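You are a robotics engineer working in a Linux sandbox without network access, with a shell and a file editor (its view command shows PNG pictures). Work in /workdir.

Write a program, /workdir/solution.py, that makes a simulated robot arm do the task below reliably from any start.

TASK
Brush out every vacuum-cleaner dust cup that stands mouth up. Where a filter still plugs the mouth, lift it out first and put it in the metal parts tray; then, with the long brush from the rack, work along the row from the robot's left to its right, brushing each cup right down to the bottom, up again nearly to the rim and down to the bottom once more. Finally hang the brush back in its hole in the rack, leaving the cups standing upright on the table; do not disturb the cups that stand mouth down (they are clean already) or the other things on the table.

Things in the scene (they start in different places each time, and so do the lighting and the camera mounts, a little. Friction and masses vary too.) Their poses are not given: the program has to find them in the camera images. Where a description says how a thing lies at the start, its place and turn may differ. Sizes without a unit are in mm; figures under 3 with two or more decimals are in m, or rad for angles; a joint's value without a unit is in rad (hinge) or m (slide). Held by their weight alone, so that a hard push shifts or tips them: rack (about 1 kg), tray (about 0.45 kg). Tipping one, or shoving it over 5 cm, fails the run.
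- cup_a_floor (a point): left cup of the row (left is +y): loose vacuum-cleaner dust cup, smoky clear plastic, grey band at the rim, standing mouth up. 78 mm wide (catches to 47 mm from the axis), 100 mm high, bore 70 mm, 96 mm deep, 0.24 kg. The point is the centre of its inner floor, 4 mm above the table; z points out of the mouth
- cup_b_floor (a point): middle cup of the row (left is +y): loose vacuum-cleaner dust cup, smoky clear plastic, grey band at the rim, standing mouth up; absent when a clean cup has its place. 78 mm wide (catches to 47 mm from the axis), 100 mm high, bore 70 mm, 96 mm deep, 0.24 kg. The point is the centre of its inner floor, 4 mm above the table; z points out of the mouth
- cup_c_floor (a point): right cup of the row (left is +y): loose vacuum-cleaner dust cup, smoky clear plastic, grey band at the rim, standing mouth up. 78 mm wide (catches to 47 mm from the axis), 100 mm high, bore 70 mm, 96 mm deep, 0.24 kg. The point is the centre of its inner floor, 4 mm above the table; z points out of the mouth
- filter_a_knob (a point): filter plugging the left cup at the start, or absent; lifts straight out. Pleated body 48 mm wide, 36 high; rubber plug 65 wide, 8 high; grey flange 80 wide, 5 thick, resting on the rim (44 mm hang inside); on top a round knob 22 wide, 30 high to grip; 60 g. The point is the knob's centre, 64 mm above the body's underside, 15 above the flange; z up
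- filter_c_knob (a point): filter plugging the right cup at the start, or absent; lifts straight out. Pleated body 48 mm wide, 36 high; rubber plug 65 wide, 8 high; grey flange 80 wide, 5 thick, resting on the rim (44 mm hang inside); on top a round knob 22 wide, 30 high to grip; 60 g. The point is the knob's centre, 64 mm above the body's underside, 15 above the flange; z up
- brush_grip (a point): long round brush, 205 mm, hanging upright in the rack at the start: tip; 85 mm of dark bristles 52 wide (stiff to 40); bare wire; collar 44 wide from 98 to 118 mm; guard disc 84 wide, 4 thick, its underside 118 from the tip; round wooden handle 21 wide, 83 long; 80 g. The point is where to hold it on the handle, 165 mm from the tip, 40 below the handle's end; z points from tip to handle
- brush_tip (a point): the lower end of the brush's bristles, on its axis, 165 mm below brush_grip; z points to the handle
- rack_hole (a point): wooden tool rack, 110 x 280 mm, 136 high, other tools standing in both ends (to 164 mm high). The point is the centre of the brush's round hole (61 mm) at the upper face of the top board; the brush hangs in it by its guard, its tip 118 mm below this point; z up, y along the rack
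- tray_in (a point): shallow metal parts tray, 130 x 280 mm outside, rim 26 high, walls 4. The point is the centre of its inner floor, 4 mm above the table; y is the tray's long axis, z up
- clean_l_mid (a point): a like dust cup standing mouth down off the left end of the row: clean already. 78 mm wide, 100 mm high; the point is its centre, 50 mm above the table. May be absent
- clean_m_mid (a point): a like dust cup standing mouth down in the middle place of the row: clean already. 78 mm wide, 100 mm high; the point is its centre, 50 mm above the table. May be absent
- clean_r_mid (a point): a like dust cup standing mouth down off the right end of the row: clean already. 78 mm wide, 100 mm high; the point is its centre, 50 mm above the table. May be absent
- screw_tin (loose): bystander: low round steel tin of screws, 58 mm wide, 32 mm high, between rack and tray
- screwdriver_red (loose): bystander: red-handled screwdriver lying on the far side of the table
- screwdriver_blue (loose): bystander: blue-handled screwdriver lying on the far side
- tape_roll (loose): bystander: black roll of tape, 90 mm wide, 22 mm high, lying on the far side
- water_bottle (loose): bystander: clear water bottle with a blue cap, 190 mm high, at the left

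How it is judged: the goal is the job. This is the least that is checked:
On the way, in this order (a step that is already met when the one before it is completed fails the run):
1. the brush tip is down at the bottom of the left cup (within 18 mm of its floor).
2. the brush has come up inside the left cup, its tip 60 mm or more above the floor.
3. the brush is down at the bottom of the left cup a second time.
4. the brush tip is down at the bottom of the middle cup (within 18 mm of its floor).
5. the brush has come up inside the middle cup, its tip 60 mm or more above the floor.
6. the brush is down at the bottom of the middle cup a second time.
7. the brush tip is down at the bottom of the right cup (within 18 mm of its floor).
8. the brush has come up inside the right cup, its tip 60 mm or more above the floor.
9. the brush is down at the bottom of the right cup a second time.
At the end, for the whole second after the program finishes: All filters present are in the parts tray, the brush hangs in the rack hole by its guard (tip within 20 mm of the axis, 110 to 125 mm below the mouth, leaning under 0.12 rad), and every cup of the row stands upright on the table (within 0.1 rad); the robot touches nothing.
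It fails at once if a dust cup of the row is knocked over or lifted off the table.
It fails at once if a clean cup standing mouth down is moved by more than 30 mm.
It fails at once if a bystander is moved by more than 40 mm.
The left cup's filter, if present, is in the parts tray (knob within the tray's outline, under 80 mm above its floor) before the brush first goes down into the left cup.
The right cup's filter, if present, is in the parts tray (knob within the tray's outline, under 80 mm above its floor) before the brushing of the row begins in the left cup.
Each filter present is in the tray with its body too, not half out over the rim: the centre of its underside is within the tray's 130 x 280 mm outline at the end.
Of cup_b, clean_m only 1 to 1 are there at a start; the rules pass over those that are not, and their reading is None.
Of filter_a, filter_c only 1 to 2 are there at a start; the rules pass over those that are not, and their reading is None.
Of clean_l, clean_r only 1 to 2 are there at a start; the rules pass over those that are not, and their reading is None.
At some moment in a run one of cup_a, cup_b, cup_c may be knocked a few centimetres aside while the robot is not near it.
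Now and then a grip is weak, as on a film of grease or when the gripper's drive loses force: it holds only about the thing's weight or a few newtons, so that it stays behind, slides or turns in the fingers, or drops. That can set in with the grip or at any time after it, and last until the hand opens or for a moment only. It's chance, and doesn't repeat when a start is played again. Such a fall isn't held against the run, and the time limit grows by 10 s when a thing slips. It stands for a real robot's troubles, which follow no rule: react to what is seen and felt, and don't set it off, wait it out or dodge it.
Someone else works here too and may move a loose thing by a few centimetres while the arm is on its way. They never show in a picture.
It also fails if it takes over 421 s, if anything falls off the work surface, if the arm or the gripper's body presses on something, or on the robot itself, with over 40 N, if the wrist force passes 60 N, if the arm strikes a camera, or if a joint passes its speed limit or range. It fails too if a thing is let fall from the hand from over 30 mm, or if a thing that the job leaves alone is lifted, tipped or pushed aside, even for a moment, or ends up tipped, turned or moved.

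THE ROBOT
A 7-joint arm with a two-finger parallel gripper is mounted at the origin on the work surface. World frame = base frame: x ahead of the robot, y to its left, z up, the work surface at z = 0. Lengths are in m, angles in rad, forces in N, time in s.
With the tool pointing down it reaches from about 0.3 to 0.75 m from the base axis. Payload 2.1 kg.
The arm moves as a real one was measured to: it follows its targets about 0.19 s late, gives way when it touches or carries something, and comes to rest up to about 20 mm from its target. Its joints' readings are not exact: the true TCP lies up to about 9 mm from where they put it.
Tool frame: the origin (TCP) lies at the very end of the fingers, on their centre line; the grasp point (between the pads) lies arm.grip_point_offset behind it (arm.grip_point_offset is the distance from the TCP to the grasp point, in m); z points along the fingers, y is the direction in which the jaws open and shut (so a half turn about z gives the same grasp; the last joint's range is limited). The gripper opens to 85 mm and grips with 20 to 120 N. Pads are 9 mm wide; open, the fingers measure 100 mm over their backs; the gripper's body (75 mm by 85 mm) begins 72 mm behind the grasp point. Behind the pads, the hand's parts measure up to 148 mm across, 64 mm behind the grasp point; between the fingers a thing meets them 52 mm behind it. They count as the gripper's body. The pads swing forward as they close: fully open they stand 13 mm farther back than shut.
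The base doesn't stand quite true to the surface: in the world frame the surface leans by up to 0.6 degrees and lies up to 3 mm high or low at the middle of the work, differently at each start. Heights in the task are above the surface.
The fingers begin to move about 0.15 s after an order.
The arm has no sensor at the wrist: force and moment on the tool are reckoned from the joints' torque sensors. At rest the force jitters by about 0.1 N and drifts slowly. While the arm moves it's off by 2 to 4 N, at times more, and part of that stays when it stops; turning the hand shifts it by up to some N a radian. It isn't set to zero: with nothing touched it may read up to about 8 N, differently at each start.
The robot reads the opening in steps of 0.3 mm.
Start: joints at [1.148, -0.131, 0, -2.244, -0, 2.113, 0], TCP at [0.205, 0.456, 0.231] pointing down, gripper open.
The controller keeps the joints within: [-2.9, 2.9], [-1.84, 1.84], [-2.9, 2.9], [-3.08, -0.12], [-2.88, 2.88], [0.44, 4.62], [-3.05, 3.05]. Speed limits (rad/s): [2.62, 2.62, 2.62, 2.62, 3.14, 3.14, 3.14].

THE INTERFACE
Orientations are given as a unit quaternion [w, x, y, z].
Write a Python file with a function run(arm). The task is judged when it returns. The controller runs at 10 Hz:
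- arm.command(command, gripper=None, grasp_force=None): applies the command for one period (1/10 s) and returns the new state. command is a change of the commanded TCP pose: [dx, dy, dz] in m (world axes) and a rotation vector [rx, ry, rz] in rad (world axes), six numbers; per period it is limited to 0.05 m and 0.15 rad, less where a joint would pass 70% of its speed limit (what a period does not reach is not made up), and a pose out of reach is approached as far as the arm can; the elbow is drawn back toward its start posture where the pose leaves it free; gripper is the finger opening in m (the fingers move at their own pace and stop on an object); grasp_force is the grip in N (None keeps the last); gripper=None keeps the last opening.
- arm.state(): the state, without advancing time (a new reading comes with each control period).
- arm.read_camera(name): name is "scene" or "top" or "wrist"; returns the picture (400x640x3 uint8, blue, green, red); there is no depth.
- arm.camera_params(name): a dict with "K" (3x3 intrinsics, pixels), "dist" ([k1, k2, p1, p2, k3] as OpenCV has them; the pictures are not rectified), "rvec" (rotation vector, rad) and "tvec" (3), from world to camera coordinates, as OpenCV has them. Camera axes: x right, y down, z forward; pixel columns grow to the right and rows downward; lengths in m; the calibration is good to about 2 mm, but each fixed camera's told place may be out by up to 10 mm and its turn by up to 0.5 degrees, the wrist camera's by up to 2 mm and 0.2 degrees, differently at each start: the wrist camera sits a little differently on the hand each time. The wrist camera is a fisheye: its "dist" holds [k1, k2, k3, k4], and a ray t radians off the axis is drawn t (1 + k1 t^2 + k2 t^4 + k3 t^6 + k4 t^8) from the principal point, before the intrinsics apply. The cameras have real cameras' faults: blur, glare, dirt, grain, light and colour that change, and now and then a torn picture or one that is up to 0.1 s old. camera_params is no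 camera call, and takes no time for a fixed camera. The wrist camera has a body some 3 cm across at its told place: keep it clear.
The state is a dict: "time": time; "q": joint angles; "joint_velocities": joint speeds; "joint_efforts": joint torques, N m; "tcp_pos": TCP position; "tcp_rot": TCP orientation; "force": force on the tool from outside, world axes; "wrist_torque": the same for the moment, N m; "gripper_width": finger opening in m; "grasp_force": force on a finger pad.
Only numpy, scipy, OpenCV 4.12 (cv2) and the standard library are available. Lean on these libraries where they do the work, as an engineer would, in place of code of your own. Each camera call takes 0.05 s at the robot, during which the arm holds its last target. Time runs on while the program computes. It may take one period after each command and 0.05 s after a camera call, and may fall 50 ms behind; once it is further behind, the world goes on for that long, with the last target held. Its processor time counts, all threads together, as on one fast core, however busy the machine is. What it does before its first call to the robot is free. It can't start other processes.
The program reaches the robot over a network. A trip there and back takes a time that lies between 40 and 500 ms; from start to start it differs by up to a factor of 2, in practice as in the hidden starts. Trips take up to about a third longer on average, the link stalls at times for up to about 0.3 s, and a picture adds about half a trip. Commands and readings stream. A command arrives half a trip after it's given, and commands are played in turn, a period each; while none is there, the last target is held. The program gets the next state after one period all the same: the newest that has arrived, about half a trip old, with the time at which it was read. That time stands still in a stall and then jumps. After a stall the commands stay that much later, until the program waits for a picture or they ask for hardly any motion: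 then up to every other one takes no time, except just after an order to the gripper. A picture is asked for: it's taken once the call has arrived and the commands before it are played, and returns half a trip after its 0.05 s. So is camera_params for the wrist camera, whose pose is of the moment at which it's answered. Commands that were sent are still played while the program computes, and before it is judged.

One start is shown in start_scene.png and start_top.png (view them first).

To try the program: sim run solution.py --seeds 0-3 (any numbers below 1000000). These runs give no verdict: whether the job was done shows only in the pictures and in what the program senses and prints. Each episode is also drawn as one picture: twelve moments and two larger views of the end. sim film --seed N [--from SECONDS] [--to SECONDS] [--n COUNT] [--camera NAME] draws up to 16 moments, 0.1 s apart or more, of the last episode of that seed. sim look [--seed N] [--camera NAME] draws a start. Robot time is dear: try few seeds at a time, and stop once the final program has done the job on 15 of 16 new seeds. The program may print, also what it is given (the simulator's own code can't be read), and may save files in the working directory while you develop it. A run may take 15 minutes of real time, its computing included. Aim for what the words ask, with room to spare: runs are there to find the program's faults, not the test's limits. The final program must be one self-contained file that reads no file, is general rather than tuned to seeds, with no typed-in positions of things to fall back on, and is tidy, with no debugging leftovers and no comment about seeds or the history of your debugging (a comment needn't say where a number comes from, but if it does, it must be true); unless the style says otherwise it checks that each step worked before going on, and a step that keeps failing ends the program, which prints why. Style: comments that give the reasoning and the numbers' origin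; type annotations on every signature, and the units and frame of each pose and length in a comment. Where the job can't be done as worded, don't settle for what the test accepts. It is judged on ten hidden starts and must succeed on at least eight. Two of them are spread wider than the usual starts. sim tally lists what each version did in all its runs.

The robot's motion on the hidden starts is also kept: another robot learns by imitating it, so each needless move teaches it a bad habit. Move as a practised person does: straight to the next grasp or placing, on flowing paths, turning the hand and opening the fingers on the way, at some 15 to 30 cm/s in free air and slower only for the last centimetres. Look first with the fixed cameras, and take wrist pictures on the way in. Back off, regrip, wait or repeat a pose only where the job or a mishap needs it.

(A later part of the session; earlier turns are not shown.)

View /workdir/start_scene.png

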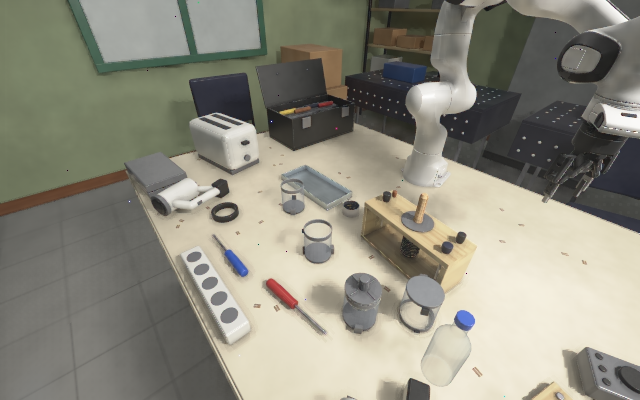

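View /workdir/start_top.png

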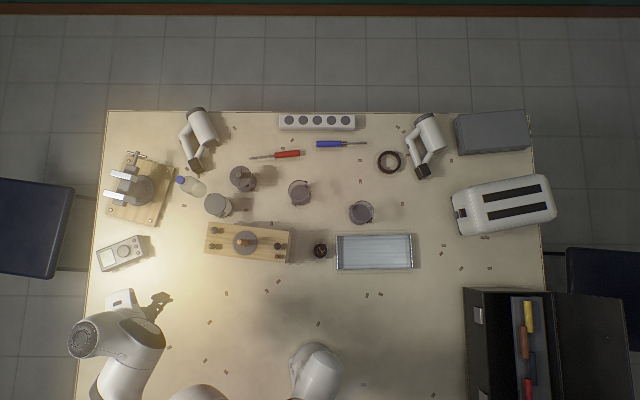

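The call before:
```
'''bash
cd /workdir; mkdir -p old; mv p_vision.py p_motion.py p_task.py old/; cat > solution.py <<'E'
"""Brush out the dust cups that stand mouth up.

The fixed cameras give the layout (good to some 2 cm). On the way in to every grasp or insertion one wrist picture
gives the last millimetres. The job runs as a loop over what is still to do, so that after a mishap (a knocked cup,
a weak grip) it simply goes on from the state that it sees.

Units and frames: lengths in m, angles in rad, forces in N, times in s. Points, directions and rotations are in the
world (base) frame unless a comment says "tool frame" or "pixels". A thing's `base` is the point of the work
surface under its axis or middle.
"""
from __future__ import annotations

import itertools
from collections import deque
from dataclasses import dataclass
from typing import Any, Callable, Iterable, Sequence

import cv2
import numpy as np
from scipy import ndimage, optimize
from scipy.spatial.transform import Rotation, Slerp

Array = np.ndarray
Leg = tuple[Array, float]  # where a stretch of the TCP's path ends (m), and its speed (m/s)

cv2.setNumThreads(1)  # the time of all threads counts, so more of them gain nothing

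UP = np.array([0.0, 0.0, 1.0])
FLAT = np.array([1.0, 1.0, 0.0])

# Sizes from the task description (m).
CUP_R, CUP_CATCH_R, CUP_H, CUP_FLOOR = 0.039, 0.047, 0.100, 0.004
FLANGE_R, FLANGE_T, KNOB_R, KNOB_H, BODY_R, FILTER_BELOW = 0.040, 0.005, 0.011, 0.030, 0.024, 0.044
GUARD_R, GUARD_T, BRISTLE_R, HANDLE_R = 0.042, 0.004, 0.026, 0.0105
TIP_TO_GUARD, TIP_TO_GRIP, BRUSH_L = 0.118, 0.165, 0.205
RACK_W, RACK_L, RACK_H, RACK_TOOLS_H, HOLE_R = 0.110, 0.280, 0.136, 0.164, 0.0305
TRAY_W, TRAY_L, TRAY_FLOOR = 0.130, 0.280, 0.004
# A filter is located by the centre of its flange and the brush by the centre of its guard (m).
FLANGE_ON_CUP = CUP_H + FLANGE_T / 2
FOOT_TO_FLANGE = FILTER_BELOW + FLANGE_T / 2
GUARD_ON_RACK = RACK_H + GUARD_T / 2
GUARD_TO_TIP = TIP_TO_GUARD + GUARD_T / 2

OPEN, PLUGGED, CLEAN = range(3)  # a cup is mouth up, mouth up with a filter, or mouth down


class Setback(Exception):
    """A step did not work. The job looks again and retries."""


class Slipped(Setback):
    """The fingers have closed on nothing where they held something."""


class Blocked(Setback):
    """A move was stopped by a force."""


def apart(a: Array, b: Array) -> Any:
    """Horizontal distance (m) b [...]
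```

    rack = Box(base, yaw, (RACK_W, RACK_L))
    tray_score, base, yaw = search.best_turned(tray_outline, yaws)
    tray = Box(base, yaw, (TRAY_W, TRAY_L))

    # Round things seen from above are candidates; the scene camera, which may disagree by 25 mm, adds the side view.
    search = Search(top, BENCH_CENTRE, BENCH_REACH, 0.003)
    spots = np.array([spot for model in (COVERED_CUP, OPEN_CUP) for _, spot in search.peaks(model, 10, 0.04)])
    spots = spots[np.minimum(rack.distance(spots), tray.distance(spots)) > 0.02]
    spots = spots[np.argsort(-spots[:, 1])]
    votes = np.array([cup_likeness(top, spot, 0.004) + cup_likeness(scene, spot, 0.025) for spot in spots])
    likely = np.sort(np.argsort(-votes.max(axis=1))[:12])

    # The allowed row that fits best. In trial starts cups got votes from about 0.72 up, other things mostly less.
    best, row, kinds = -np.inf, (), ()
    for some in itertools.chain(itertools.combinations(likely, 4), itertools.combinations(likely, 5)):
        if all(apart(spots[a], spots[b]) > 0.07 for a, b in itertools.combinations(some, 2)):
            for pattern in ROWS:
                if len(pattern) == len(some) and (total := np.sum(votes[some, pattern] - 0.72)) > best:
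                    best, row, kinds = total, some, pattern
    if not row or rack_score < 0.5 or tray_score < 0.35 or votes[row, kinds].min() < 0.45:
        raise Setback("the fixed cameras do not show the rack, the tray and the row of cups")

    cups = []
    for place, (index, kind) in enumerate(zip(row, kinds), -1 if kinds[0] == CLEAN else 0):
        margin = max(0.02, abs(openness(votes[index]))) if 0 <= place <= 2 else np.inf
        cups.append(Cup(spots[index], PLUGGED if place in (0, 2) else CLEAN, margin if kind == OPEN else -margin))
    return rack, tray, cups


# ----------------------------------------------------------------------------------------------------------------
# Moving
# ----------------------------------------------------------------------------------------------------------------

PERIOD = 0.1  # s
FAST, BRISK, SLOW, CREEP = 0.28, 0.15, 0.06, 0.035  # m/s: free air, near things, last centimetres, touching down
TURN_RATE = 0.9  # rad/s, well under the controller's 1.5
GRIP_FORCE = 50.0  # N; the loads weigh under 1 N, but the brush must bear being pressed on a cup's floor
TOUCH = 3.0  # N of push that count as a touch; the reading is off by 2 to 4 N after a move
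EASING = np.array([2, 4, 5, 5, 5, 4, 2]) / 27  # averages a path over 0.7 s: round corners, gentle starts and stops

# The arm is a Franka. Modified Denavit-Hartenberg links: a (m), d (m), twist (quarter turns). With the tool's length
# (m, from the last joint) they reproduce the TCP that the robot reports.
LINKS = ((0, 0.333, 0), (0, 0, -1), (0, 0.316, 1), (0.0825, 0, 1), (-0.0825, 0.384, -1), (0, 0, 1), (0.088, 0, 1))
TOOL_LENGTH = 0.2984
# True less read joint angles (rad), from a bundle adjustment of wrist pictures of things that stood still.
JOINT_OFFSETS = np.array([0.0, 0.008, 0.002, 0.001, 0.025, -0.013, -0.007])
# The arm hangs on springs and its joints stick, which alone swings the brush's tip by 1 cm when a stroke reverses.
# The joint springs (N m/rad) are assumed. For them the tool springs (N/m, N m/rad) and the friction (N m) were
# fitted to logged moves; joints 1 and 3, which the fit left open, got values like their neighbours'.
JOINT_STIFFNESS = np.diag([40.0, 30, 50, 25, 35, 25, 10])
TOOL_STIFFNESS = np.diag([250.0] * 3 + [6.0] * 3)
JOINT_FRICTION = np.array([0.7, 0.75, 0.7, 0.8, 0.7, 0.7, 0.3])
# Share of the remaining pose error that is trimmed out per period; small, as readings come up to 0.8 s late.
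FREE = np.full(6, 0.15)
SIDEWAYS = FREE * [1, 1, 0, 1, 1, 1]  # in contact an error in height must not be fought
FROZEN = np.zeros(6)


def kinematics(q: Array) -> tuple[Array, Rotation, Array]:
    """The TCP's position (m), its rotation and the 6 x 7 Jacobian at joint angles `q` (rad)."""
    frame, axes, origins = np.eye(4), [], []
    for (a, d, twist), angle in zip(LINKS, q):
        link = np.eye(4)
        link[:3, :3] = Rotation.from_euler("XZ", [twist * np.pi / 2, angle]).as_matrix()
        link[:3, 3] = [a, 0, 0] + d * link[:3, 2]
        frame = frame @ link
        axes.append(frame[:3, 2])
        origins.append(frame[:3, 3])
    tcp = frame[:3, 3] + TOOL_LENGTH * frame[:3, 2]
    return tcp, Rotation.from_matrix(frame[:3, :3]), np.hstack([np.cross(axes, tcp - np.array(origins)), axes]).T


def difference(pos: Array, rot: Rotation, from_pos: Array, from_rot: Rotation) -> Array:
    """The step between two poses: translation (m) and rotation vector (rad)."""
    return np.append(pos - from_pos, (rot * from_rot.inv()).as_rotvec())


def facing(position: Array) -> Rotation:
    """The hand's rotation at a place (m): pointing down, with its camera on the right as seen from the base.

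    So the camera leads along the row, the last joint stands still, and hovering beside a thing costs no reach.
    """
    return Rotation.from_euler("xz", [np.pi, np.arctan2(position[1], position[0]) + np.pi / 2])


class Hand:
    """Makes the true TCP follow smooth paths, and watches the force and the grip meanwhile."""

    def __init__(self, arm: Any) -> None:
        self.arm = arm
        self.lens = arm.camera_params("wrist")
        self._read(arm.state())
        # The controller's target, which is kept in terms of the joints' readings.
        self.sent = np.array(self.state["tcp_pos"])
        self.sent_rot = Rotation.from_quat(self.state["tcp_rot"], scalar_first=True)
        # Tool frame to camera frame. Asked for once, at rest, which saves a trip over the network per picture.
        to_camera = Rotation.from_rotvec(self.lens["rvec"])
        self.camera_rot = to_camera * self.sent_rot
        self.camera_pos = to_camera.apply(self.sent) + self.lens["tvec"]
        self.goal, self.goal_rot = self.pos, self.rot  # where the true TCP should be
        self.joints = self.state["q"] + JOINT_OFFSETS  # rad, at the goal
        self.sliding = np.zeros(7)  # the way each joint last went, -1 to 1
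        self.trim = np.array([0, 0, 0.005, 0, 0, 0])  # m and rad added to the target; the arm sags by about 5 mm
        self.history = deque([(self.goal, self.goal_rot, self.trim)] * 9, maxlen=9)
        self.free_force = self.force  # the reading with nothing touched
        self.highest = self.pos[2]  # the TCP's greatest height during the last move (m)
        self.opening: float | None = None  # ordered (m)
        self.held_width = 0.0  # of the thing in the fingers (m), 0 without one

    def _read(self, state: dict[str, Any]) -> None:
        """Take over a state, with the TCP's pose corrected for the joints' offsets."""
        self.state = state
        self.pos, self.rot, _ = kinematics(state["q"] + JOINT_OFFSETS)
        self.force = np.array(state["force"])
        self.width = state["gripper_width"]

    @property
    def push(self) -> float:
        """The upward force (N) with which something resists the hand."""
        return float(self.force[2] - self.free_force[2])

    def _learn_trim(self, gain: Array) -> None:
        """Move the trim toward the value that would have put the arm on its path.

        The lag varies with the network, so the reading is compared with the nearest of the goals of 0.3 to 0.9 s ago.
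        """
        goals, rots, trims = zip(*list(self.history)[:-2])
        index = np.linspace(0, len(goals) - 1, 61)
        trail = np.column_stack([np.interp(index, range(len(goals)), axis) for axis in np.transpose(goals)])
        nearest = np.argmin(np.linalg.norm(trail - self.pos, axis=1) + 0.0002 * np.abs(index - 3.5))
        wanted_rot = Slerp(range(len(rots)), Rotation.concatenate(rots))(index[nearest])
        needed = np.mean(trims[3:6], axis=0) - difference(self.pos, self.rot, trail[nearest], wanted_rot)
        speed = np.linalg.norm(goals[-1] - goals[0]) / (PERIOD * (len(goals) - 1))
        gain = gain / (1 + (speed / BRISK) ** 2)  # at speed the error is mostly inertia, which passes
        limit = np.repeat([0.025, 0.06], 3)
        self.trim = np.clip(self.trim + gain * (needed - self.trim), -limit, limit)

    def _feed_forward(self) -> Array:
        """What must be added to the goal (m, rad) to overcome the joints' friction and undo their offsets."""
        pos, rot, jacobian = kinematics(self.joints)
        inverse = jacobian.T @ np.linalg.inv(jacobian @ jacobian.T + 1e-4 * np.eye(6))
        change = inverse @ difference(self.goal, self.goal_rot, pos, rot)
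        change -= 0.07 * self.joints[2] * (np.eye(7) - inverse @ jacobian)[2]  # the elbow's return, at its logged rate
        self.joints = self.joints + change
        self.sliding = np.clip(self.sliding + change / 0.003, -1, 1)
        stiffness = JOINT_STIFFNESS + jacobian.T @ TOOL_STIFFNESS @ jacobian
        return jacobian @ (np.linalg.solve(stiffness, JOINT_FRICTION * self.sliding) - JOINT_OFFSETS)

    def step(self, gain: Array) -> None:
        """Command the goal for one period."""
        self._learn_trim(gain)
        self.history.append((self.goal, self.goal_rot, self.trim))
        offset = self.trim + self._feed_forward()
        target, target_rot = self.goal + offset[:3], Rotation.from_rotvec(offset[3:]) * self.goal_rot
        change = difference(target, target_rot, self.sent, self.sent_rot)
        self._read(self.arm.command(change, gripper=self.opening, grasp_force=GRIP_FORCE))
        self.sent, self.sent_rot = target, target_rot
        if self.width < self.held_width - 0.008:
            self.held_width = 0.0
            raise Slipped("the fingers have lost what they held")

    def hold(self, periods: int, gain: Array = FROZEN) -> None:
        """Keep the goal while the arm, which lags, arrives."""
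        for _ in range(periods):
            self.step(gain)

    def move(self, legs: Sequence[Leg], rot: Rotation, pressing: bool = False) -> None:
        """Run through the legs in one flowing motion and turn to `rot` on the way. `pressing` expects a touch."""
        points = np.array([self.goal] + [point for point, _ in legs])
        spans = np.linalg.norm(np.diff(points, axis=0), axis=1) / [speed for _, speed in legs] + 1e-6
        start_rot = self.goal_rot
        turn = (rot * start_rot.inv()).as_rotvec()
        times = np.append(0, np.cumsum(spans)) * max(1.0, np.linalg.norm(turn) / TURN_RATE / spans.sum())
        ticks = np.arange(-2, times[-1] / PERIOD + 4) * PERIOD
        path = np.column_stack([np.interp(ticks, times, axis) for axis in points.T])
        path = ndimage.convolve1d(path, EASING, axis=0, mode="nearest")
        # The turn goes with the sideways travel, so that the hand does not turn while it goes straight up or down.
        travelled = np.cumsum(np.linalg.norm(np.diff(path, axis=0, prepend=points[:1]) * [1, 1, 0.05], axis=1) + 1e-7)
        self.highest = self.pos[2]
        for point, share in zip(path, travelled / travelled[-1]):
            self.goal, self.goal_rot = point, Rotation.from_rotvec(turn * share) * start_rot
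            sinking = self.goal[2] < self.pos[2] - 0.012
            self.step(SIDEWAYS if pressing or self.push > TOUCH else FREE)
            self.highest = max(self.highest, self.pos[2])
            # Both limits (N) are well above the reading's errors and well below the 60 N that are allowed.
            if (sinking and self.push > 10) or np.linalg.norm(self.force - self.free_force) > 28:
                self.goal = self.pos
                raise Blocked("the hand has met something in its way")

    def settle(self) -> None:
        """Wait, 1.2 s at most, until a move down has ended within 3 mm sideways and 4 mm in height, or on a touch."""
        for _ in range(12):
            touching = self.push > TOUCH
            if apart(self.pos, self.goal) < 0.003 and (touching or self.pos[2] - self.goal[2] < 0.004):
                return
            self.step(SIDEWAYS if touching else FREE)

    def picture(self) -> View:
        """A wrist picture of the moment; the hand must be all but still."""
        image = self.arm.read_camera("wrist")
        self._read(self.arm.state())
        to_camera = self.camera_rot * self.rot.inv()
        pose = {"rvec": to_camera.as_rotvec(), "tvec": self.camera_pos - to_camera.apply(self.pos)}
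        view = View(image, {**self.lens, **pose}, fisheye=True)
        body = list(itertools.product((-0.02, 0.1), (-0.075, 0.075), (-0.06, -0.1)))  # the gripper; tool frame, m
        view.hide(self.pos + self.rot.apply(body))
        return view

    def look(self) -> View:
        """A wrist picture at the end of a move in free air. The halt also serves to zero the force and the trim."""
        self.hold(4)
        view = self.picture()
        self.free_force = self.force
        self.trim = self.trim - 0.7 * difference(self.pos, self.rot, self.goal, self.goal_rot)
        self.history.extend([(self.goal, self.goal_rot, self.trim)] * 9)
        return view

    def close(self) -> float:
        """Close the fingers and return the width (m) at which they stop."""
        self.opening, opened, still = 0.0, self.width, 0
        for _ in range(25):
            before = self.width
            self.step(FROZEN)
            still = still + 1 if self.width < opened - 0.004 and before - self.width < 0.001 else 0
            # A drive that has lost its force stops too; that takes longer to tell from a stall of the network.
            if still >= (1 if self.state["grasp_force"] > GRIP_FORCE / 2 else 5):
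                break
        return self.width

    def release(self, opening: float) -> None:
        """Open the fingers to `opening` (m) and stop pressing; 0.4 s cover their delay and travel."""
        if self.push > TOUCH:
            self.goal = np.append(self.goal[:2], self.pos[2])
        self.held_width, self.opening = 0.0, opening
        self.hold(4)


# ----------------------------------------------------------------------------------------------------------------
# The job
# ----------------------------------------------------------------------------------------------------------------

JAWS = 0.055  # m; leaves 16 mm on each side of knob or handle and keeps the hand narrow
CLEARANCE = 0.03  # m above things, and nearly that beside them: the fixed cameras' error and the rounded corners
KNOCK = 0.09  # m that a cup may have been knocked; up to about 80 mm were seen
TRIES = 4  # setbacks in a row that end the program


class Job:
    """The state of the work, and its steps."""

    def __init__(self, arm: Any) -> None:
        self.rack, self.tray, self.cups = self._survey(arm)
        self.hand = Hand(arm)
        self.grip_offset = arm.grip_point_offset  # m
        self.surface = 0.0  # its height (m) as last measured near the work
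        self.exit: list[Leg] = []  # the way out of where the hand is, with which the next travel begins
        self.in_tray: list[Array] = []  # the filters there (m, tray's frame)
        self.filter_out: Array | None = None  # where a filter that is neither on a cup nor in the tray was last (m)
        self.dock: Box | Cup = self.rack  # what the brush stands in, or last stood in
        self.brush_held = False
        self.brush_lost: Array | None = None  # where the hand was (m) when it lost the brush
        self.brush_slid = False  # in the fingers, since it was gripped
        self.guard_in_hand, self.axis_in_hand = np.zeros(3), UP  # tool frame: centre (m), unit vector to the tip

    @staticmethod
    def _survey(arm: Any) -> tuple[Box, Box, list[Cup]]:
        """Survey the bench, with fresh pictures if a pair is spoilt."""
        for attempt in itertools.count(1):
            try:
                return survey(*(View(arm.read_camera(name), arm.camera_params(name)) for name in ("top", "scene")))
            except Setback:
                if attempt == TRIES:
                    raise

    # -- Getting about ---------------------------------------------------------------------------------------------

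    def _beside(self, base: Array, distance: float, height: float) -> Array:
        """The point `height` above the surface and `distance` from `base` (m) that brings the camera over it."""
        return base * FLAT + facing(base).apply([distance, 0, 0]) + (self.surface + height) * UP

    def _skyline(self, points: Array, radius: float) -> Array:
        """The height (m) of whatever a load of `radius` (m) would pass over at each point."""
        things = [(apart(points, cup.base) - CUP_CATCH_R, CUP_H + (FLANGE_T + KNOB_H) * (cup.kind == PLUGGED))
                  for cup in self.cups]
        things += [(apart(points, self.tray.world(spot)) - FLANGE_R, 0.085) for spot in self.in_tray]
        things.append((self.rack.distance(points), RACK_TOOLS_H))
        if not self.brush_held:
            spread = HANDLE_R if self.dock is self.rack else 0.065  # in a cup the brush may lean
            things.append((apart(points, self.dock.base) - spread, RACK_H - TIP_TO_GUARD + BRUSH_L))
        # 35 mm: the tray's rim and the low bystanders.
        return np.max([np.where(distance < radius + 0.025, top, 0.035) for distance, top in things], axis=0)

    def _travel(self, end: Array, rot: Rotation, below: float = 0.0, radius: float = 0.04) -> None:
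        """Go to `end` (m), or as low over it as is safe, with a load that hangs `below` the TCP (m).

        Seen from above the way is straight; seen from the side it is a string pulled taut over the skyline.
        """
        legs, self.exit = self.exit, []
        start = legs[-1][0] if legs else self.hand.goal
        line = np.linspace(start, end, 41)
        line[:, 2] = np.maximum(self._skyline(line, radius) + below + CLEARANCE, line[:, 2])
        corners = [0]
        while (at := corners[-1]) < len(line) - 1:
            slopes = (line[at + 1:, 2] - line[at, 2]) / np.arange(1, len(line) - at)
            corners.append(at + 1 + np.flatnonzero(slopes > slopes.max() - 1e-9)[-1])
        self.hand.move(legs + [(point, FAST) for point in line[corners]], rot)

    def _look_from(self, point: Array) -> View:
        """Bring the fingertips, or the brush's tip if it is held, to a point (m) and take a wrist picture."""
        if not self.brush_held:
            self._travel(point, facing(point))
            return self.hand.look()
        end, rot = self._brush_pose(point)
        self._travel(end, rot, end[2] - point[2] + 0.005, BRISTLE_R + 0.004)
        view = self.hand.look()
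        self._check_brush(view)
        return view

    def _overlook(self, base: Array) -> View:
        """A wide picture of all around `base` (m), from above the tallest things and pulled in to stay in reach."""
        point = self._beside(base, 0.13 if self.brush_held else 0.07, 0.22 if self.brush_held else 0.29)
        point[:2] *= min(1.0, 0.69 / np.hypot(*point[:2]))
        return self._look_from(point)

    def _set_down(self, legs: list[Leg], contact: Array, rot: Rotation, early: float = 0.012) -> None:
        """Lower the load through `legs` until it touches, expected with the TCP at `contact` or `early` above (m).

        The aim lies 5 mm deeper: that covers the error in height, and the soft arm turns it into only some 5 N.
        """
        try:
            self.hand.move(legs + [(contact + 0.012 * UP, BRISK), (contact - 0.005 * UP, CREEP)], rot, pressing=True)
        except Blocked:
            if self.hand.pos[2] > contact[2] + early:
                raise

    def _pinch(self, grasp: Array, rot: Rotation, clear: float, width: float) -> None:
        """Come in along the fingers to the TCP pose (`grasp`, `rot`), from `clear` out, and grip `width` (m)."""
        hand, back = self.hand, -rot.apply(UP)
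        out = np.clip(hand.goal[2] - grasp[2] - 0.01, clear + 0.02, clear + 0.035)
        self.exit = [(grasp + (clear + 0.02) * back, BRISK)]
        hand.move([(grasp + out * back, BRISK), (grasp + 0.015 * back, BRISK), (grasp, SLOW)], rot)
        hand.settle()
        opening, closed = hand.opening, hand.close()
        if not width - 0.007 < closed < width + 0.006:
            hand.release(opening)
            raise Setback(f"the fingers closed to {closed * 1000:.0f} mm instead of {width * 1000:.0f} mm")
        hand.held_width = closed

    # -- Keeping track of the cups ---------------------------------------------------------------------------------

    def _find_cup(self, view: View, cup: Cup, model: Model, reach: float) -> tuple[float, Array]:
        """The score and base (m) of the best match within `reach` (m) that is not one of the other cups."""
        others = np.array([other.base for other in self.cups if other is not cup])
        search = Search(view, cup.base * FLAT + self.surface * UP, reach, 0.002)
        best, found = -np.inf, (0.0, cup.base)
        for score, base in search.peaks(model, 4, 0.02):
            merit = score - apart(base, cup.base)  # of two like matches the nearer wins
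            if merit > best and apart(others, base).min() > 0.05:
                best, found = merit, (score, base)
        return found

    def _approach_cup(self, cup: Cup, model: Model, height: float, faint: float, sure: float) -> View:
        """Hover `height` (m) high beside a cup and place it in the picture, following it if it has been knocked.

        From 47 mm beside it the camera sees the whole rim past fingers and guard. A cup that was knocked under
        them scores less than `sure` and gets a second look; with less than `faint` it is sought from higher up.
        """
        hidden = False
        for _ in range(4):
            view = self._overlook(cup.base) if hidden else self._look_from(self._beside(cup.base, 0.047, height))
            score, base = self._find_cup(view, cup, model, KNOCK + 0.02 * hidden)
            stayed = apart(base, cup.base) < 0.025
            seen = score > faint and (stayed or cup_likeness(view, base, 0.004).max() > 0.3)
            if seen:
                cup.base = base
                if not hidden and (stayed or score > sure):
                    return view
            hidden = not seen
        raise Setback("a cup is not to be seen near its place")

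    def _refresh_cups(self, view: View, but: Cup | None = None) -> None:
        """Update the place and kind of the cups that a wrist picture shows aslant, where one can see into them."""
        for cup in self.cups:
            if cup is but or cup.brushed or not 0.25 < view.slant(cup.base + CUP_H * UP) < 0.9:
                continue
            model, sure = (OPEN_CUP, 0.3) if cup.kind == OPEN else (COVERED_CUP, 0.42)
            score, base = self._find_cup(view, cup, model, 0.03 if cup.kind == CLEAN else KNOCK)
            if score > 0.6 * sure and (likeness := cup_likeness(view, base, 0.004)).max() > 0.35:
                cup.openness += openness(likeness)
                if score > sure:
                    cup.base = base

    def _refresh_box(self, view: View, box: Box, model: Callable[[float], Model]) -> None:
        """Update the pose of the rack or the tray if the picture shows enough of it."""
        search = Search(view, box.base * FLAT + self.surface * UP, 0.06, 0.003, 0.16)
        score, base, yaw = search.best_turned(model, box.yaw + np.radians(np.arange(-12, 13, 2)))
        if score > 0.3:
            box.base, box.yaw = base, yaw

    # -- The filters -----------------------------------------------------------------------------------------------

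    def clear_filter(self, cup: Cup) -> None:
        """Lift the filter straight out of a cup and stand it in the tray."""
        self.hand.opening = JAWS
        view = self._approach_cup(cup, FILTER_ON_CUP, 0.195, faint=0.45, sure=0.65)
        if openness(cup_likeness(view, cup.base, 0.004)) > 0.02:  # the fixed cameras were wrong: it has no filter
            cup.openness = np.inf
            return
        cup.base, share = snap_disc(view, FILTER_ON_CUP, cup.base)
        if share < 0.4:
            raise Setback("the filter's flange does not show clearly")
        self.surface = cup.base[2]
        self._refresh_cups(view, but=cup)
        grasp = cup.base + (CUP_H + FLANGE_T + 0.0065) * UP  # the fingertips stay just clear of the flange
        self._pinch(grasp, facing(grasp), KNOB_H, 2 * KNOB_R)
        cup.openness = np.inf
        self.exit = [(self.hand.goal + 0.015 * UP, 0.08), (self.hand.goal + (FILTER_BELOW + 0.026) * UP, BRISK)]
        self._take_to_tray(self.hand.pos[2] - cup.base[2] - (CUP_H - FILTER_BELOW))

    def _take_to_tray(self, hang: float) -> None:
        """Carry the gripped filter, whose lowest point hangs `hang` (m) below the TCP, to a free spot of the tray."""
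        hand = self.hand
        self.filter_out = hand.pos
        # Two flanges need 80 mm between their axes; the spots stay near the middle, away from the tray's neighbours.
        more = any(cup.kind == PLUGGED for cup in self.cups)
        spots = np.array([(0, y, 0) for y in ((0.05,) if more else (0.0, -0.05, 0.05, -0.085, 0.085))])
        room = np.min([np.minimum(apart(spots, other), 0.095) for other in self.in_tray or [np.ones(3)]], axis=0)
        spot = spots[np.argmax(room)]
        above = self.tray.world(spot) * FLAT + (self.surface + hang + 0.075) * UP
        self._travel(above, facing(above), hang, FLANGE_R)
        view = hand.look()
        view.hide(hand.pos + ring(FLANGE_R + 0.003, FOOT_TO_FLANGE - hang))
        self._refresh_box(view, self.tray, tray_outline)
        contact = self.tray.world(spot) * FLAT + (self.surface + TRAY_FLOOR + hang) * UP
        # A filter that has slid down in the fingers touches early, by the knob's height at most.
        self._set_down([(np.append(contact[:2], hand.goal[2] - 0.015), BRISK)], contact, facing(contact), 0.025)
        hand.hold(2, SIDEWAYS)
        hand.release(hand.held_width + 0.022)
        self.in_tray.append(spot)
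        self.filter_out = None
        self.exit = [(hand.goal + 0.045 * UP, BRISK)]

    def _sight_filter(self, view: View, around: Array, slack: float, turns: int) -> tuple[Sighting, float]:
        """The likeliest stray filter within `slack` of `around` (m), and the height (m) of what it rests on."""
        best, best_floor = Sighting(0.0, around, UP), self.surface
        floors = [self.surface] + [self.surface + RACK_H] * bool(self.rack.distance(around) < slack)
        for floor, (lean, height) in itertools.product(floors, FILTER_RESTS):
            axes = cone(lean, turns if lean else 1)
            found = sight(view, FILTER_PARTS, around * FLAT + (floor + height) * UP, axes, slack)
            # Where a known thing stands, the match is that thing, seen at another height.
            known = [cup.base + z * UP for cup in self.cups for z in (0, CUP_H)]
            known += [self.tray.world(spot) + FOOT_TO_FLANGE * UP for spot in self.in_tray]
            known.append(self.rack.base + GUARD_ON_RACK * UP)
            rays = np.array(known) - view.eye
            hits = view.eye + rays * ((found.centre[2] - view.eye[2]) / rays[:, 2])[:, None]
            possible = (self.rack.distance(found.centre) == 0) == (floor > self.surface)
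            if found.score > best.score and possible and apart(hits, found.centre).min() > 0.035:
                best, best_floor = found, floor
        return best, best_floor

    def recover_filter(self) -> None:
        """Find the filter that was lost and get it into the tray."""
        hand = self.hand
        hand.opening = JAWS
        view = self._overlook(self.filter_out)
        self._refresh_box(view, self.tray, tray_outline)
        for cup in self.cups:  # it may have stayed in its cup, or have dropped back
            if cup.kind == OPEN and view.slant(cup.base + CUP_H * UP) < 0.9:
                score, base = self._find_cup(view, cup, FILTER_ON_CUP, 0.03)
                likeness = cup_likeness(view, base, 0.004)
                if score > 0.5 and likeness[PLUGGED] > max(0.35, likeness[OPEN] + 0.05):
                    cup.base, cup.cover, cup.openness, self.filter_out = base, PLUGGED, -1.0, None
                    return

        # Its look changes with the line of sight, so the surroundings are searched in squares of 12 cm.
        tiles = self.filter_out + 0.12 * np.array(list(itertools.product(range(-2, 3), range(-2, 3), [0])))
        sightings = [self._sight_filter(view, tile, 0.06, 12)[0] for tile in tiles if view.slant(tile * FLAT) < 0.8]
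        rough = sightings[np.argmax([sighting.score for sighting in sightings])]
        if rough.score < 0.35:
            self.filter_out = (self.filter_out + self.tray.base) / 2  # it flew the way that the hand went
            raise Setback("the dropped filter is not to be seen")
        view = self._look_from(self._beside(rough.centre, 0.047, rough.centre[2] + 0.15))
        found, floor = self._sight_filter(view, rough.centre, 0.03, 36)
        if found.score < 0.4:
            raise Setback("the dropped filter is not to be seen")
        self.filter_out = found.centre
        ends = self.tray.local(found.centre + np.outer([-FOOT_TO_FLANGE, KNOB_H / 2], found.axis))
        if np.all(np.abs(ends[:, :2]) < np.array(self.tray.size) / 2 - 0.012):  # it fell into the tray
            self.in_tray.append(self.tray.local(found.centre) * FLAT)
            self.filter_out = None
            return
        self._pick_up_filter(found, floor)

    def _pick_up_filter(self, found: Sighting, floor: float) -> None:
        """Grip a stray filter that rests at height `floor` (m) from above, by whichever end points up."""
        standing, by_knob = found.axis[2] > 0.9, found.axis[2] > 0
        along, width = (0.022, 2 * KNOB_R) if by_knob else (-0.028, 2 * BODY_R)  # from the flange's centre (m)
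        grasp = found.centre + along * found.axis - 0.012 * UP
        # The jaws go across a lying filter's axis. Of the turns that do, take the least that leaves them room.
        usual = facing(grasp)
        across = np.arctan2(*found.axis[1::-1]) - usual.as_euler("xyz")[2]
        turns = np.radians([0, 30, -30, 60, -60, 90]) if standing else [(across + np.pi / 2) % np.pi - np.pi / 2]
        for turn in turns:
            rot = Rotation.from_euler("z", turn) * usual
            fingers = grasp + rot.apply([(0, side * (width / 2 + 0.03), 0) for side in (-1, 1)])
            room = [apart(fingers, cup.base).min() - CUP_CATCH_R for cup in self.cups]
            if floor > self.surface or min(*room, self.rack.distance(fingers).min()) > 0.005:
                break
        else:
            raise Setback("the dropped filter lies too close to a cup or the rack to be gripped")
        self.hand.opening = width + 0.03
        self._pinch(grasp, rot, 0.07, width)
        self._take_to_tray(self.hand.pos[2] - floor)

    # -- The brush -------------------------------------------------------------------------------------------------

    def _guard_at(self, dock: Box | Cup) -> Array:
        """The guard's centre (m) when the brush is upright in the rack or in a cup."""
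        return dock.base * FLAT + (self.surface + (GUARD_ON_RACK if dock is self.rack else CUP_FLOOR + GUARD_TO_TIP)) * UP

    def _sight_brush(self, view: View, dock: Box | Cup) -> Sighting:
        """The brush in a dock. In a cup's bore its stiff 40 mm let it lean by up to 0.35 rad."""
        axes = np.vstack([UP, cone(0.08, 6), cone(0.16, 12), cone(0.24, 18), cone(0.32, 24), cone(0.4, 24)])
        return sight(view, BRUSH_PARTS, self._guard_at(dock), axes, 0.045)

    def recover_brush(self) -> None:
        """Find the brush that was lost, in the rack or a cup: first around where it last stood, then where it fell."""
        self.hand.opening = JAWS
        docks = [self.rack] + [cup for cup in self.cups if cup.kind == OPEN]
        for place in (self.dock.base, self.brush_lost):
            view = self._overlook(place)
            scores = [self._sight_brush(view, dock).score if view.slant(self._guard_at(dock)) < 0.7 else 0.0
                      for dock in docks]
            if max(scores) > 0.5:
                self.dock, self.brush_lost = docks[np.argmax(scores)], None
                return
        raise Setback("the brush has fallen and stands neither in the rack nor in a cup")

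    def take_brush(self) -> None:
        """Grip the brush from above where it stands."""
        hand, dock = self.hand, self.dock
        hand.opening = JAWS
        view = self._look_from(self._beside(dock.base, 0.02, 0.255))
        if dock is self.rack:
            axis, (score, guard) = UP, Search(view, self._guard_at(dock), 0.06, 0.0015).best(GUARD)
        else:
            found = self._sight_brush(view, dock)
            axis, score, guard = found.axis, found.score, found.centre
        tilt = tilt_to(axis)
        disc = [Outline(tilt.apply(GUARD[0].points), tilt.apply(GUARD[0].normals), GUARD[0].weights)]
        guard, share = snap_disc(view, disc, guard)
        if score < 0.4 or share < 0.35:
            self.brush_lost = hand.pos
            raise Setback("the brush is not to be seen where it should stand")
        if dock is self.rack:
            self.surface = guard[2] - GUARD_ON_RACK
            self.rack.base = guard - GUARD_ON_RACK * UP
            self._refresh_cups(view)
        elif axis[2] < np.cos(0.2):  # leaning on the wall, it crosses the cup's axis halfway up the bristles
            dock.base = (guard - 0.075 * axis) * FLAT + self.surface * UP
        grasp = guard + (TIP_TO_GRIP - GUARD_TO_TIP - self.grip_offset) * axis
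        self._pinch(grasp, tilt * facing(grasp), BRUSH_L - TIP_TO_GRIP + self.grip_offset, 2 * HANDLE_R)

        # The flat pads centre the handle and square it to them; in their plane it stays as it stood.
        self.brush_held, self.brush_slid = True, False
        self.guard_in_hand = hand.rot.inv().apply(guard - hand.pos) * [1, 0, 1]
        down = hand.rot.inv().apply(-axis) * [1, 0, 1]
        self.axis_in_hand = down / np.linalg.norm(down)
        if dock is not self.rack:  # stand it up in the middle of the cup before it is drawn out
            end, rot = self._brush_pose(dock.base * FLAT + (self.surface + CUP_FLOOR + 0.01) * UP)
            hand.move([(end, SLOW)], rot)
        self.exit = [(hand.goal + 0.02 * UP, 0.08), (hand.goal + (TIP_TO_GUARD + 0.032) * UP, 0.2)]

    def _brush_pose(self, tip: Array) -> tuple[Array, Rotation]:
        """The TCP pose that holds the brush upright with its tip at `tip` (m)."""
        rot = facing(tip) * tilt_to(self.axis_in_hand).inv()
        return tip - rot.apply(self.guard_in_hand + GUARD_TO_TIP * self.axis_in_hand), rot

    def _check_brush(self, view: View) -> None:
        """See from its guard whether the brush has slid or turned in the fingers, and mask it out of the view."""
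        hand = self.hand
        expected = hand.pos + hand.rot.apply(self.guard_in_hand)
        guard, share = snap(view, GUARD, expected, 0.012)
        if share < 0.6:  # it can have slid 12 mm up to the palm or 55 mm down to the fingertips, and have swung
            found = [Search(view, hand.pos - depth * UP, 0.025, 0.0015).best(GUARD)
                     for depth in np.arange(0.012, 0.082, 0.005)]
            other, other_share = snap(view, GUARD, found[np.argmax([score for score, _ in found])][1], 0.006)
            guard, share = (other, other_share) if other_share > max(share + 0.1, 0.45) else (expected, 0.0)
        measured = hand.rot.inv().apply(guard - hand.pos) * [1, 0, 1]
        swing, _, slide = measured - self.guard_in_hand
        if abs(swing) > 0.004 or abs(slide) > 0.007:  # twice the usual scatter of this measurement (m)
            # The handle's axis still passes where the pads pinch it.
            depth = -self.grip_offset - self.guard_in_hand[2]
            down = measured - (self.guard_in_hand + depth / self.axis_in_hand[2] * self.axis_in_hand)
            self.guard_in_hand, self.brush_slid = measured, True
            if abs(swing) > 0.004:
                self.axis_in_hand = down / np.linalg.norm(down)
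        view.hide(guard + np.vstack([ring(GUARD_R + 0.002, 0), ring(BRISTLE_R + 0.001, -GUARD_TO_TIP)]))

    def _dip(self, bottom: Array, depth: float) -> tuple[Array, Rotation]:
        """Lower the brush's tip to `bottom`, through a mouth `depth` above it (m). Returns the TCP pose there.

        The first 40 mm go slowly. They last as long as the worst lag, so if the mouth has been knocked aside
        since the picture, the tip is felt on the rim before the hand gathers speed.
        """
        end, rot = self._brush_pose(bottom)
        mouth = end + depth * UP
        above = np.append(end[:2], max(mouth[2] + 0.025, self.hand.goal[2] - 0.015))
        self.exit = [(mouth + 0.04 * UP, 0.18)]
        self._set_down([(above, 0.12), (mouth + 0.01 * UP, 0.1), (mouth - 0.015 * UP, SLOW),
                        (mouth - 0.04 * UP, 0.05)], end, rot)
        return end, rot

    def brush_cup(self, cup: Cup) -> None:
        """Brush one cup: down to its floor, up nearly to the rim, and down to the floor again."""
        hand = self.hand
        view = self._approach_cup(cup, OPEN_CUP, CUP_H + 0.038, faint=0.2, sure=0.3)
        cup.base = snap(view, OPEN_CUP, cup.base, 0.0)[0]
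        self._refresh_cups(view, but=cup)
        if cup.openness < np.inf:  # only the fixed cameras may have seen it so far
            cup.openness += openness(cup_likeness(view, cup.base, 0.004))
        if cup.kind != OPEN or any(other.kind == PLUGGED for other in self.cups):
            return
        # The guard is wider than the cup. Hard by the rack, use some of the bristles' 9 mm of play to pass its edge.
        away = self.rack.outward(cup.base)
        room = np.linalg.norm(away) + 1e-6
        bottom = cup.base + CUP_FLOOR * UP + away / room * np.clip(GUARD_R + 0.005 - room, 0, 0.006)
        self.dock = cup
        floor, rot = self._dip(bottom, CUP_H - CUP_FLOOR)

        # While the arm arrives, make sure that the cup's foot shows all round the brush, as far as one can see it.
        hand.hold(3, SIDEWAYS)
        view = hand.picture()
        self._check_brush(view)
        score, _ = Search(view, cup.base, 0.008, 0.002).best(CUP_FOOT)
        if score < 0.2 and not self._cup_stayed(cup):
            raise Setback("the cup was knocked from under the brush")
        if self.brush_slid:  # the grip is weak or short: let the brush stand in the cup and grip it afresh
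            self._let_brush_go()
            raise Setback("the brush has slid in the fingers")
        if hand.push > TOUCH:  # the floor, felt, is better than the floor seen
            self.surface += hand.pos[2] - floor[2]
            floor[2] = hand.pos[2]

        # The easing takes 20 mm off the turning point, which leaves the tip 1 cm under the rim.
        self._set_down([(floor + 0.107 * UP, BRISK)], floor, rot)
        hand.settle()
        if hand.highest < floor[2] + 0.07 or hand.pos[2] > floor[2] + 0.01:
            raise Setback("the brush did not make its full stroke")
        cup.brushed = True

    def _cup_stayed(self, cup: Cup) -> bool:
        """Settle a doubt whether the brush is in the cup: draw it out, look, and put it back if the cup is there."""
        before, down, down_rot = cup.base, self.hand.goal, self.hand.goal_rot
        self._approach_cup(cup, OPEN_CUP, CUP_H + 0.038, faint=0.2, sure=0.3)
        if apart(cup.base, before) > 0.01:
            return False
        self._dip(before + CUP_FLOOR * UP, CUP_H - CUP_FLOOR)
        self.hand.hold(6, SIDEWAYS)
        return True

    def _let_brush_go(self) -> None:
        """Open the fingers on the standing brush; the way out leads up past the handle's end."""
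        self.hand.release(JAWS)
        self.brush_held = False
        self.exit = [(self.hand.goal + 0.085 * UP, BRISK)]

    def hang_brush(self) -> None:
        """Hang the brush in the rack, and see that it hangs by its guard."""
        hand, rack = self.hand, self.rack
        view = self._look_from(self._beside(rack.base, 0.047, RACK_TOOLS_H + 0.035))
        score, base = Search(view, rack.base * FLAT + self.surface * UP, 0.05, 0.001, 0.035).best(HOLE)
        if score < 0.3:  # the hole scored 0.5 to 0.8 in trials, the wood's grain under 0.2
            self._refresh_box(view, rack, rack_outline)
            score, base = Search(view, rack.base, 0.008, 0.001, 0.035).best(HOLE)
            if score < 0.12:
                raise Setback("the rack's hole is not to be seen")
        rack.base = base
        self.dock = rack
        self._dip(rack.base + (RACK_H - TIP_TO_GUARD) * UP, TIP_TO_GUARD)
        hand.hold(2, SIDEWAYS)
        self._let_brush_go()
        self.brush_lost = hand.pos  # until it is seen to hang
        view = self._look_from(self.exit[-1][0])
        score, guard = Search(view, self._guard_at(rack), 0.02, 0.0015).best(GUARD)
        guard, share = snap_disc(view, GUARD, guard)
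        # The collar has 8.5 mm of play in the hole, and the height by apparent size is good to about 5 mm.
        if score < 0.4 or apart(guard, rack.base) > 0.013 or guard[2] > self._guard_at(rack)[2] + 0.01:
            raise Setback("the brush does not hang in its hole")
        self.brush_lost = None

    # -- The whole -------------------------------------------------------------------------------------------------

    def next_step(self) -> bool:
        """Do the next thing that needs doing. Returns False when nothing is left."""
        plugged = [cup for cup in self.cups if cup.kind == PLUGGED]
        dirty = [cup for cup in self.cups if cup.kind == OPEN and not cup.brushed]
        brush_wanted = bool(dirty and not plugged)
        if self.filter_out is not None:
            self.recover_filter()
        elif self.brush_lost is not None:
            self.recover_brush()
        elif self.brush_held and brush_wanted:
            self.brush_cup(dirty[0])
        elif self.brush_held:
            self.hang_brush()
        elif brush_wanted or self.dock is not self.rack:
            self.take_brush()
        elif plugged:
            self.clear_filter(plugged[0])
        else:
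            return False
        return True

    def _take_stock(self, setback: Setback) -> None:
        """Note what a setback has done to the load, and leave the hand a safe way on."""
        hand = self.hand
        if isinstance(setback, Slipped):
            if self.brush_held:
                self.brush_held, self.brush_lost = False, hand.pos
            else:
                self.filter_out = hand.pos
            self.exit = [(np.append(hand.goal[:2], max(hand.goal[2], 0.25)), FAST)]
        elif isinstance(setback, Blocked) and not self.exit:
            self.exit = [(hand.goal + 0.04 * UP, BRISK)]

    def do(self) -> None:
        """Work until all is done; raise the last setback if they keep coming."""
        in_a_row = 0
        for _ in range(40):  # an undisturbed job has 8 steps at most
            try:
                if not self.next_step():
                    return
                in_a_row = 0
            except Setback as setback:
                in_a_row += 1
                if in_a_row == TRIES:
                    raise
                print(f"Trying again: {setback}.")
                self._take_stock(setback)
        raise Setback("the same steps keep having to be done over")


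def run(arm: Any) -> None:
    """Do the job, or stop and say why it cannot be done."""
    try:
        Job(arm).do()
    except Setback as setback:
        print(f"Stopped: {setback}.")
    else:
        print("Done: the filters are in the tray, the cups are brushed and the brush hangs in the rack.")
E
cat > harness.py <<'E'


# ---- development recorder (not part of the solution) ----
import pickle as _pk, time as _tm, traceback as _tb, builtins as _b
np.set_printoptions(precision=3, suppress=True, linewidth=200)
_run = run; _rec = {}
def print(*a): _b.print('[%5.1f]' % _rec['arm'].state()['time'], *a)
def _wrap(o, name, f):
    g = getattr(o, name) if isinstance(o, type) else o[name]
    def w(*a, **k):
        r = g(*a, **k); f(r, *a, **k); return r
    setattr(o, name, w) if isinstance(o, type) else o.__setitem__(name, w)
_mm = lambda v: np.round(np.asarray(v) * 1e3).astype(int).tolist()
_L = []
def _n(*a): _L.append(' '.join(str(round(x, 2)) if isinstance(x, (float, np.floating)) else str(x) for x in a))
def _flush(tag):
    print(tag, ' | '.join(_L)); _L.clear()
_wrap(Job, '__init__', lambda r, j, a: print(' '.join('OFD'[c.kind] + str(_mm(c.base[:2])) + '%.2f' % c.openness for c in j.cups), 'rack', _mm(j.rack.base[:2]), 'tray', _mm(j.tray.base[:2])))
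_fc = Job._find_cup
def _fc2(j, v, c, m, reach):
    r = _fc(j, v, c, m, reach)
    if _rec.get('ap'): _n('cup', r[0], _mm((r[1] - c.base)[:2]))
    return r
Job._find_cup = _fc2
_ap = Job._approach_cup
def _ap2(*a, **k):
    _rec['ap'] = 1
    try: return _ap(*a, **k)
    finally: _rec['ap'] = 0
Job._approach_cup = _ap2
_wrap(globals(), 'snap_disc', lambda r, *a: _n('disc', r[1], 'z', _mm(r[0][2])))
_wrap(Search, 'best', lambda r, s, m: _n({id(HOLE): 'hole', id(CUP_FOOT): 'foot'}[id(m)], r[0]) if m is HOLE or m is CUP_FOOT else None)
_wrap(Hand, 'close', lambda r, h: _n('close', _mm(h.pos - h.goal), _mm(r), round(h.state['grasp_force'])))
_rl = Hand.release
def _rl2(h, o): _n('release', round(h.push, 1)); _rl(h, o)
Hand.release = _rl2
_wrap(Hand, 'settle', lambda r, h: _n('top', _mm(h.highest - h.pos[2]), 'push', round(h.push, 1)) if h.held_width else None)
_wrap(Job, '_check_brush', lambda r, j, v: _n('SLID', _mm(j.guard_in_hand), j.axis_in_hand) if j.brush_slid else None)
_wrap(Job, '_sight_brush', lambda r, j, v, d: _n('sightB', r.score, _mm(r.centre), r.axis))
_wrap(Job, '_sight_filter', lambda r, j, v, a, s, t: _n('sightF', r[0].score, _mm(r[0].centre), r[0].axis) if r[0].score > .3 else None)
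for _name in ('clear_filter', 'recover_filter', 'recover_brush', 'take_brush', 'brush_cup', 'hang_brush'):
    def _mk(g, name):
        def w(*a):
            try: return g(*a)
            finally: _flush(name)
        return w
    setattr(Job, _name, _mk(getattr(Job, _name), _name))
def run(arm):
    _rec.update(arm=arm); log = []; views = []
    _wrap(View, '__init__', lambda r, s, image, params, fisheye=False: views.append((image, dict(params), fisheye, arm.state())))
    _wrap(Hand, 'step', lambda r, h, g: log.append((h.goal, h.goal_rot.as_quat(), h.trim, h.state, h.pos, h.rot.as_quat())))
    try: _run(arm)
    except Exception: _b.print(_tb.format_exc())
    f = 'data/r_%d.pkl' % _tm.time_ns(); _pk.dump((log, views), open(f, 'wb')); _b.print(f)
E
cat > t2.py <<'E'
from solution import *
import pickle,time
np.set_printoptions(precision=3,suppress=True,linewidth=200)
def V(v):
    x=View(*v[:3])
    if v[2]:
        P,r,_=kinematics(v[3]['q']+JOINT_OFFSETS);x.hide(P+r.apply(list(itertools.product((-0.02, 0.1), (-0.075, 0.075), (-0.06, -0.1)))))
    return x
for s in (9,10,12,13,14,16,18,20,24):
    views=pickle.load(open(f'data/run{s}.pkl','rb'))[1];j=Job.__new__(Job);j.rack,j.tray,j.cups=survey(V(views[0]),V(views[1]));j.surface=0;j.in_tray=[]
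    v=V(views[-3]);t=time.time();j._refresh_cups(v)
    if s<17:
        j._refresh_box(v,j.tray,tray_outline)
        tiles=v.eye*FLAT+0.12*np.array(list(itertools.product(range(-2,3),range(-2,3),[0])))
        S=sorted([j._sight_filter(v,t,.06,12)[0] for t in tiles if v.slant(t*FLAT)<.8],key=lambda s:-s.score)
        print(s,'%.1fs'%(time.time()-t),[(round(x.score,2),v.project(x.centre).round().tolist(),round(x.axis[2],1)) for x in S[:5]])
    else:
        print(s,[(round(x.score,2),v.project(x.centre).round().tolist(),x.axis) for x in [j._sight_brush(v,d) for d in [j.rack]+j.cups if v.slant(j._guard_at(d))<.9]],time.time()-t)
E
python3 t2.py
```

```text
9 1.6s [(0.56, [285.0, 119.0], np.float64(1.0)), (0.47, [285.0, 119.0], np.float64(1.0)), (0.47, [309.0, 195.0], np.float64(-0.7)), (0.45, [313.0, 196.0], np.float64(-0.7)), (0.37, [215.0, 179.0], np.float64(0.3))]
10 1.5s [(0.54, [268.0, 202.0], np.float64(0.3)), (0.49, [198.0, 49.0], np.float64(-0.7)), (0.42, [198.0, 47.0], np.float64(1.0)), (0.42, [356.0, 115.0], np.float64(-0.7)), (0.42, [208.0, 165.0], np.float64(0.3))]
12 1.5s [(0.48, [342.0, 195.0], np.float64(-0.7)), (0.44, [285.0, 210.0], np.float64(-0.7)), (0.39, [306.0, 229.0], np.float64(-0.7)), (0.37, [454.0, 175.0], np.float64(0.3)), (0.35, [157.0, 170.0], np.float64(0.3))]
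13 1.3s [(0.46, [287.0, 72.0], np.float64(-0.7)), (0.41, [231.0, 107.0], np.float64(0.3)), (0.4, [292.0, 182.0], np.float64(-0.7)), (0.35, [167.0, 122.0], np.float64(1.0)), (0.31, [392.0, 210.0], np.float64(0.3))]
14 1.3s [(0.47, [280.0, 173.0], np.float64(-0.7)), (0.43, [339.0, 81.0], np.float64(-0.7)), (0.41, [340.0, 78.0], np.float64(-0.7)), (0.37, [286.0, 171.0], np.float64(1.0)), (0.36, [386.0, 26.0], np.float64(-0.7))]
16 1.4s [(0.48, [267.0, 168.0], np.float64(-0.7)), (0.45, [336.0, 82.0], np.float64(-0.7)), (0.36, [286.0, 123.0], np.float64(0.3)), (0.35, [286.0, 142.0], np.float64(-0.7)), (0.35, [385.0, 21.0], np.float64(-0.7))]
18 [(0.0, [346.0, -7.0], array([0., 0., 1.])), (0.4, [325.0, 116.0], array([ 0.376, -0.101,  0.921])), (0.33, [217.0, 68.0], array([-0.337, -0.195,  0.921])), (0.0, [248.0, -4.0], array([0., 0., 1.]))] 0.7751772403717041
20 [(0.32, [293.0, 125.0], array([-0.337,  0.195,  0.921])), (0.72, [327.0, 117.0], array([ 0.182, -0.153,  0.971])), (0.37, [361.0, -14.0], array([0.222, 0.222, 0.949]))] 1.036954641342163
24 [(0.0, [250.0, 285.0], array([0., 0., 1.])), (0.26, [280.0, 140.0], array([0.101, 0.376, 0.921])), (0.42, [325.0, 86.0], array([0.   , 0.159, 0.987])), (0.0, [361.0, -16.0], array([0., 0., 1.]))] 0.7750015258789062
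```

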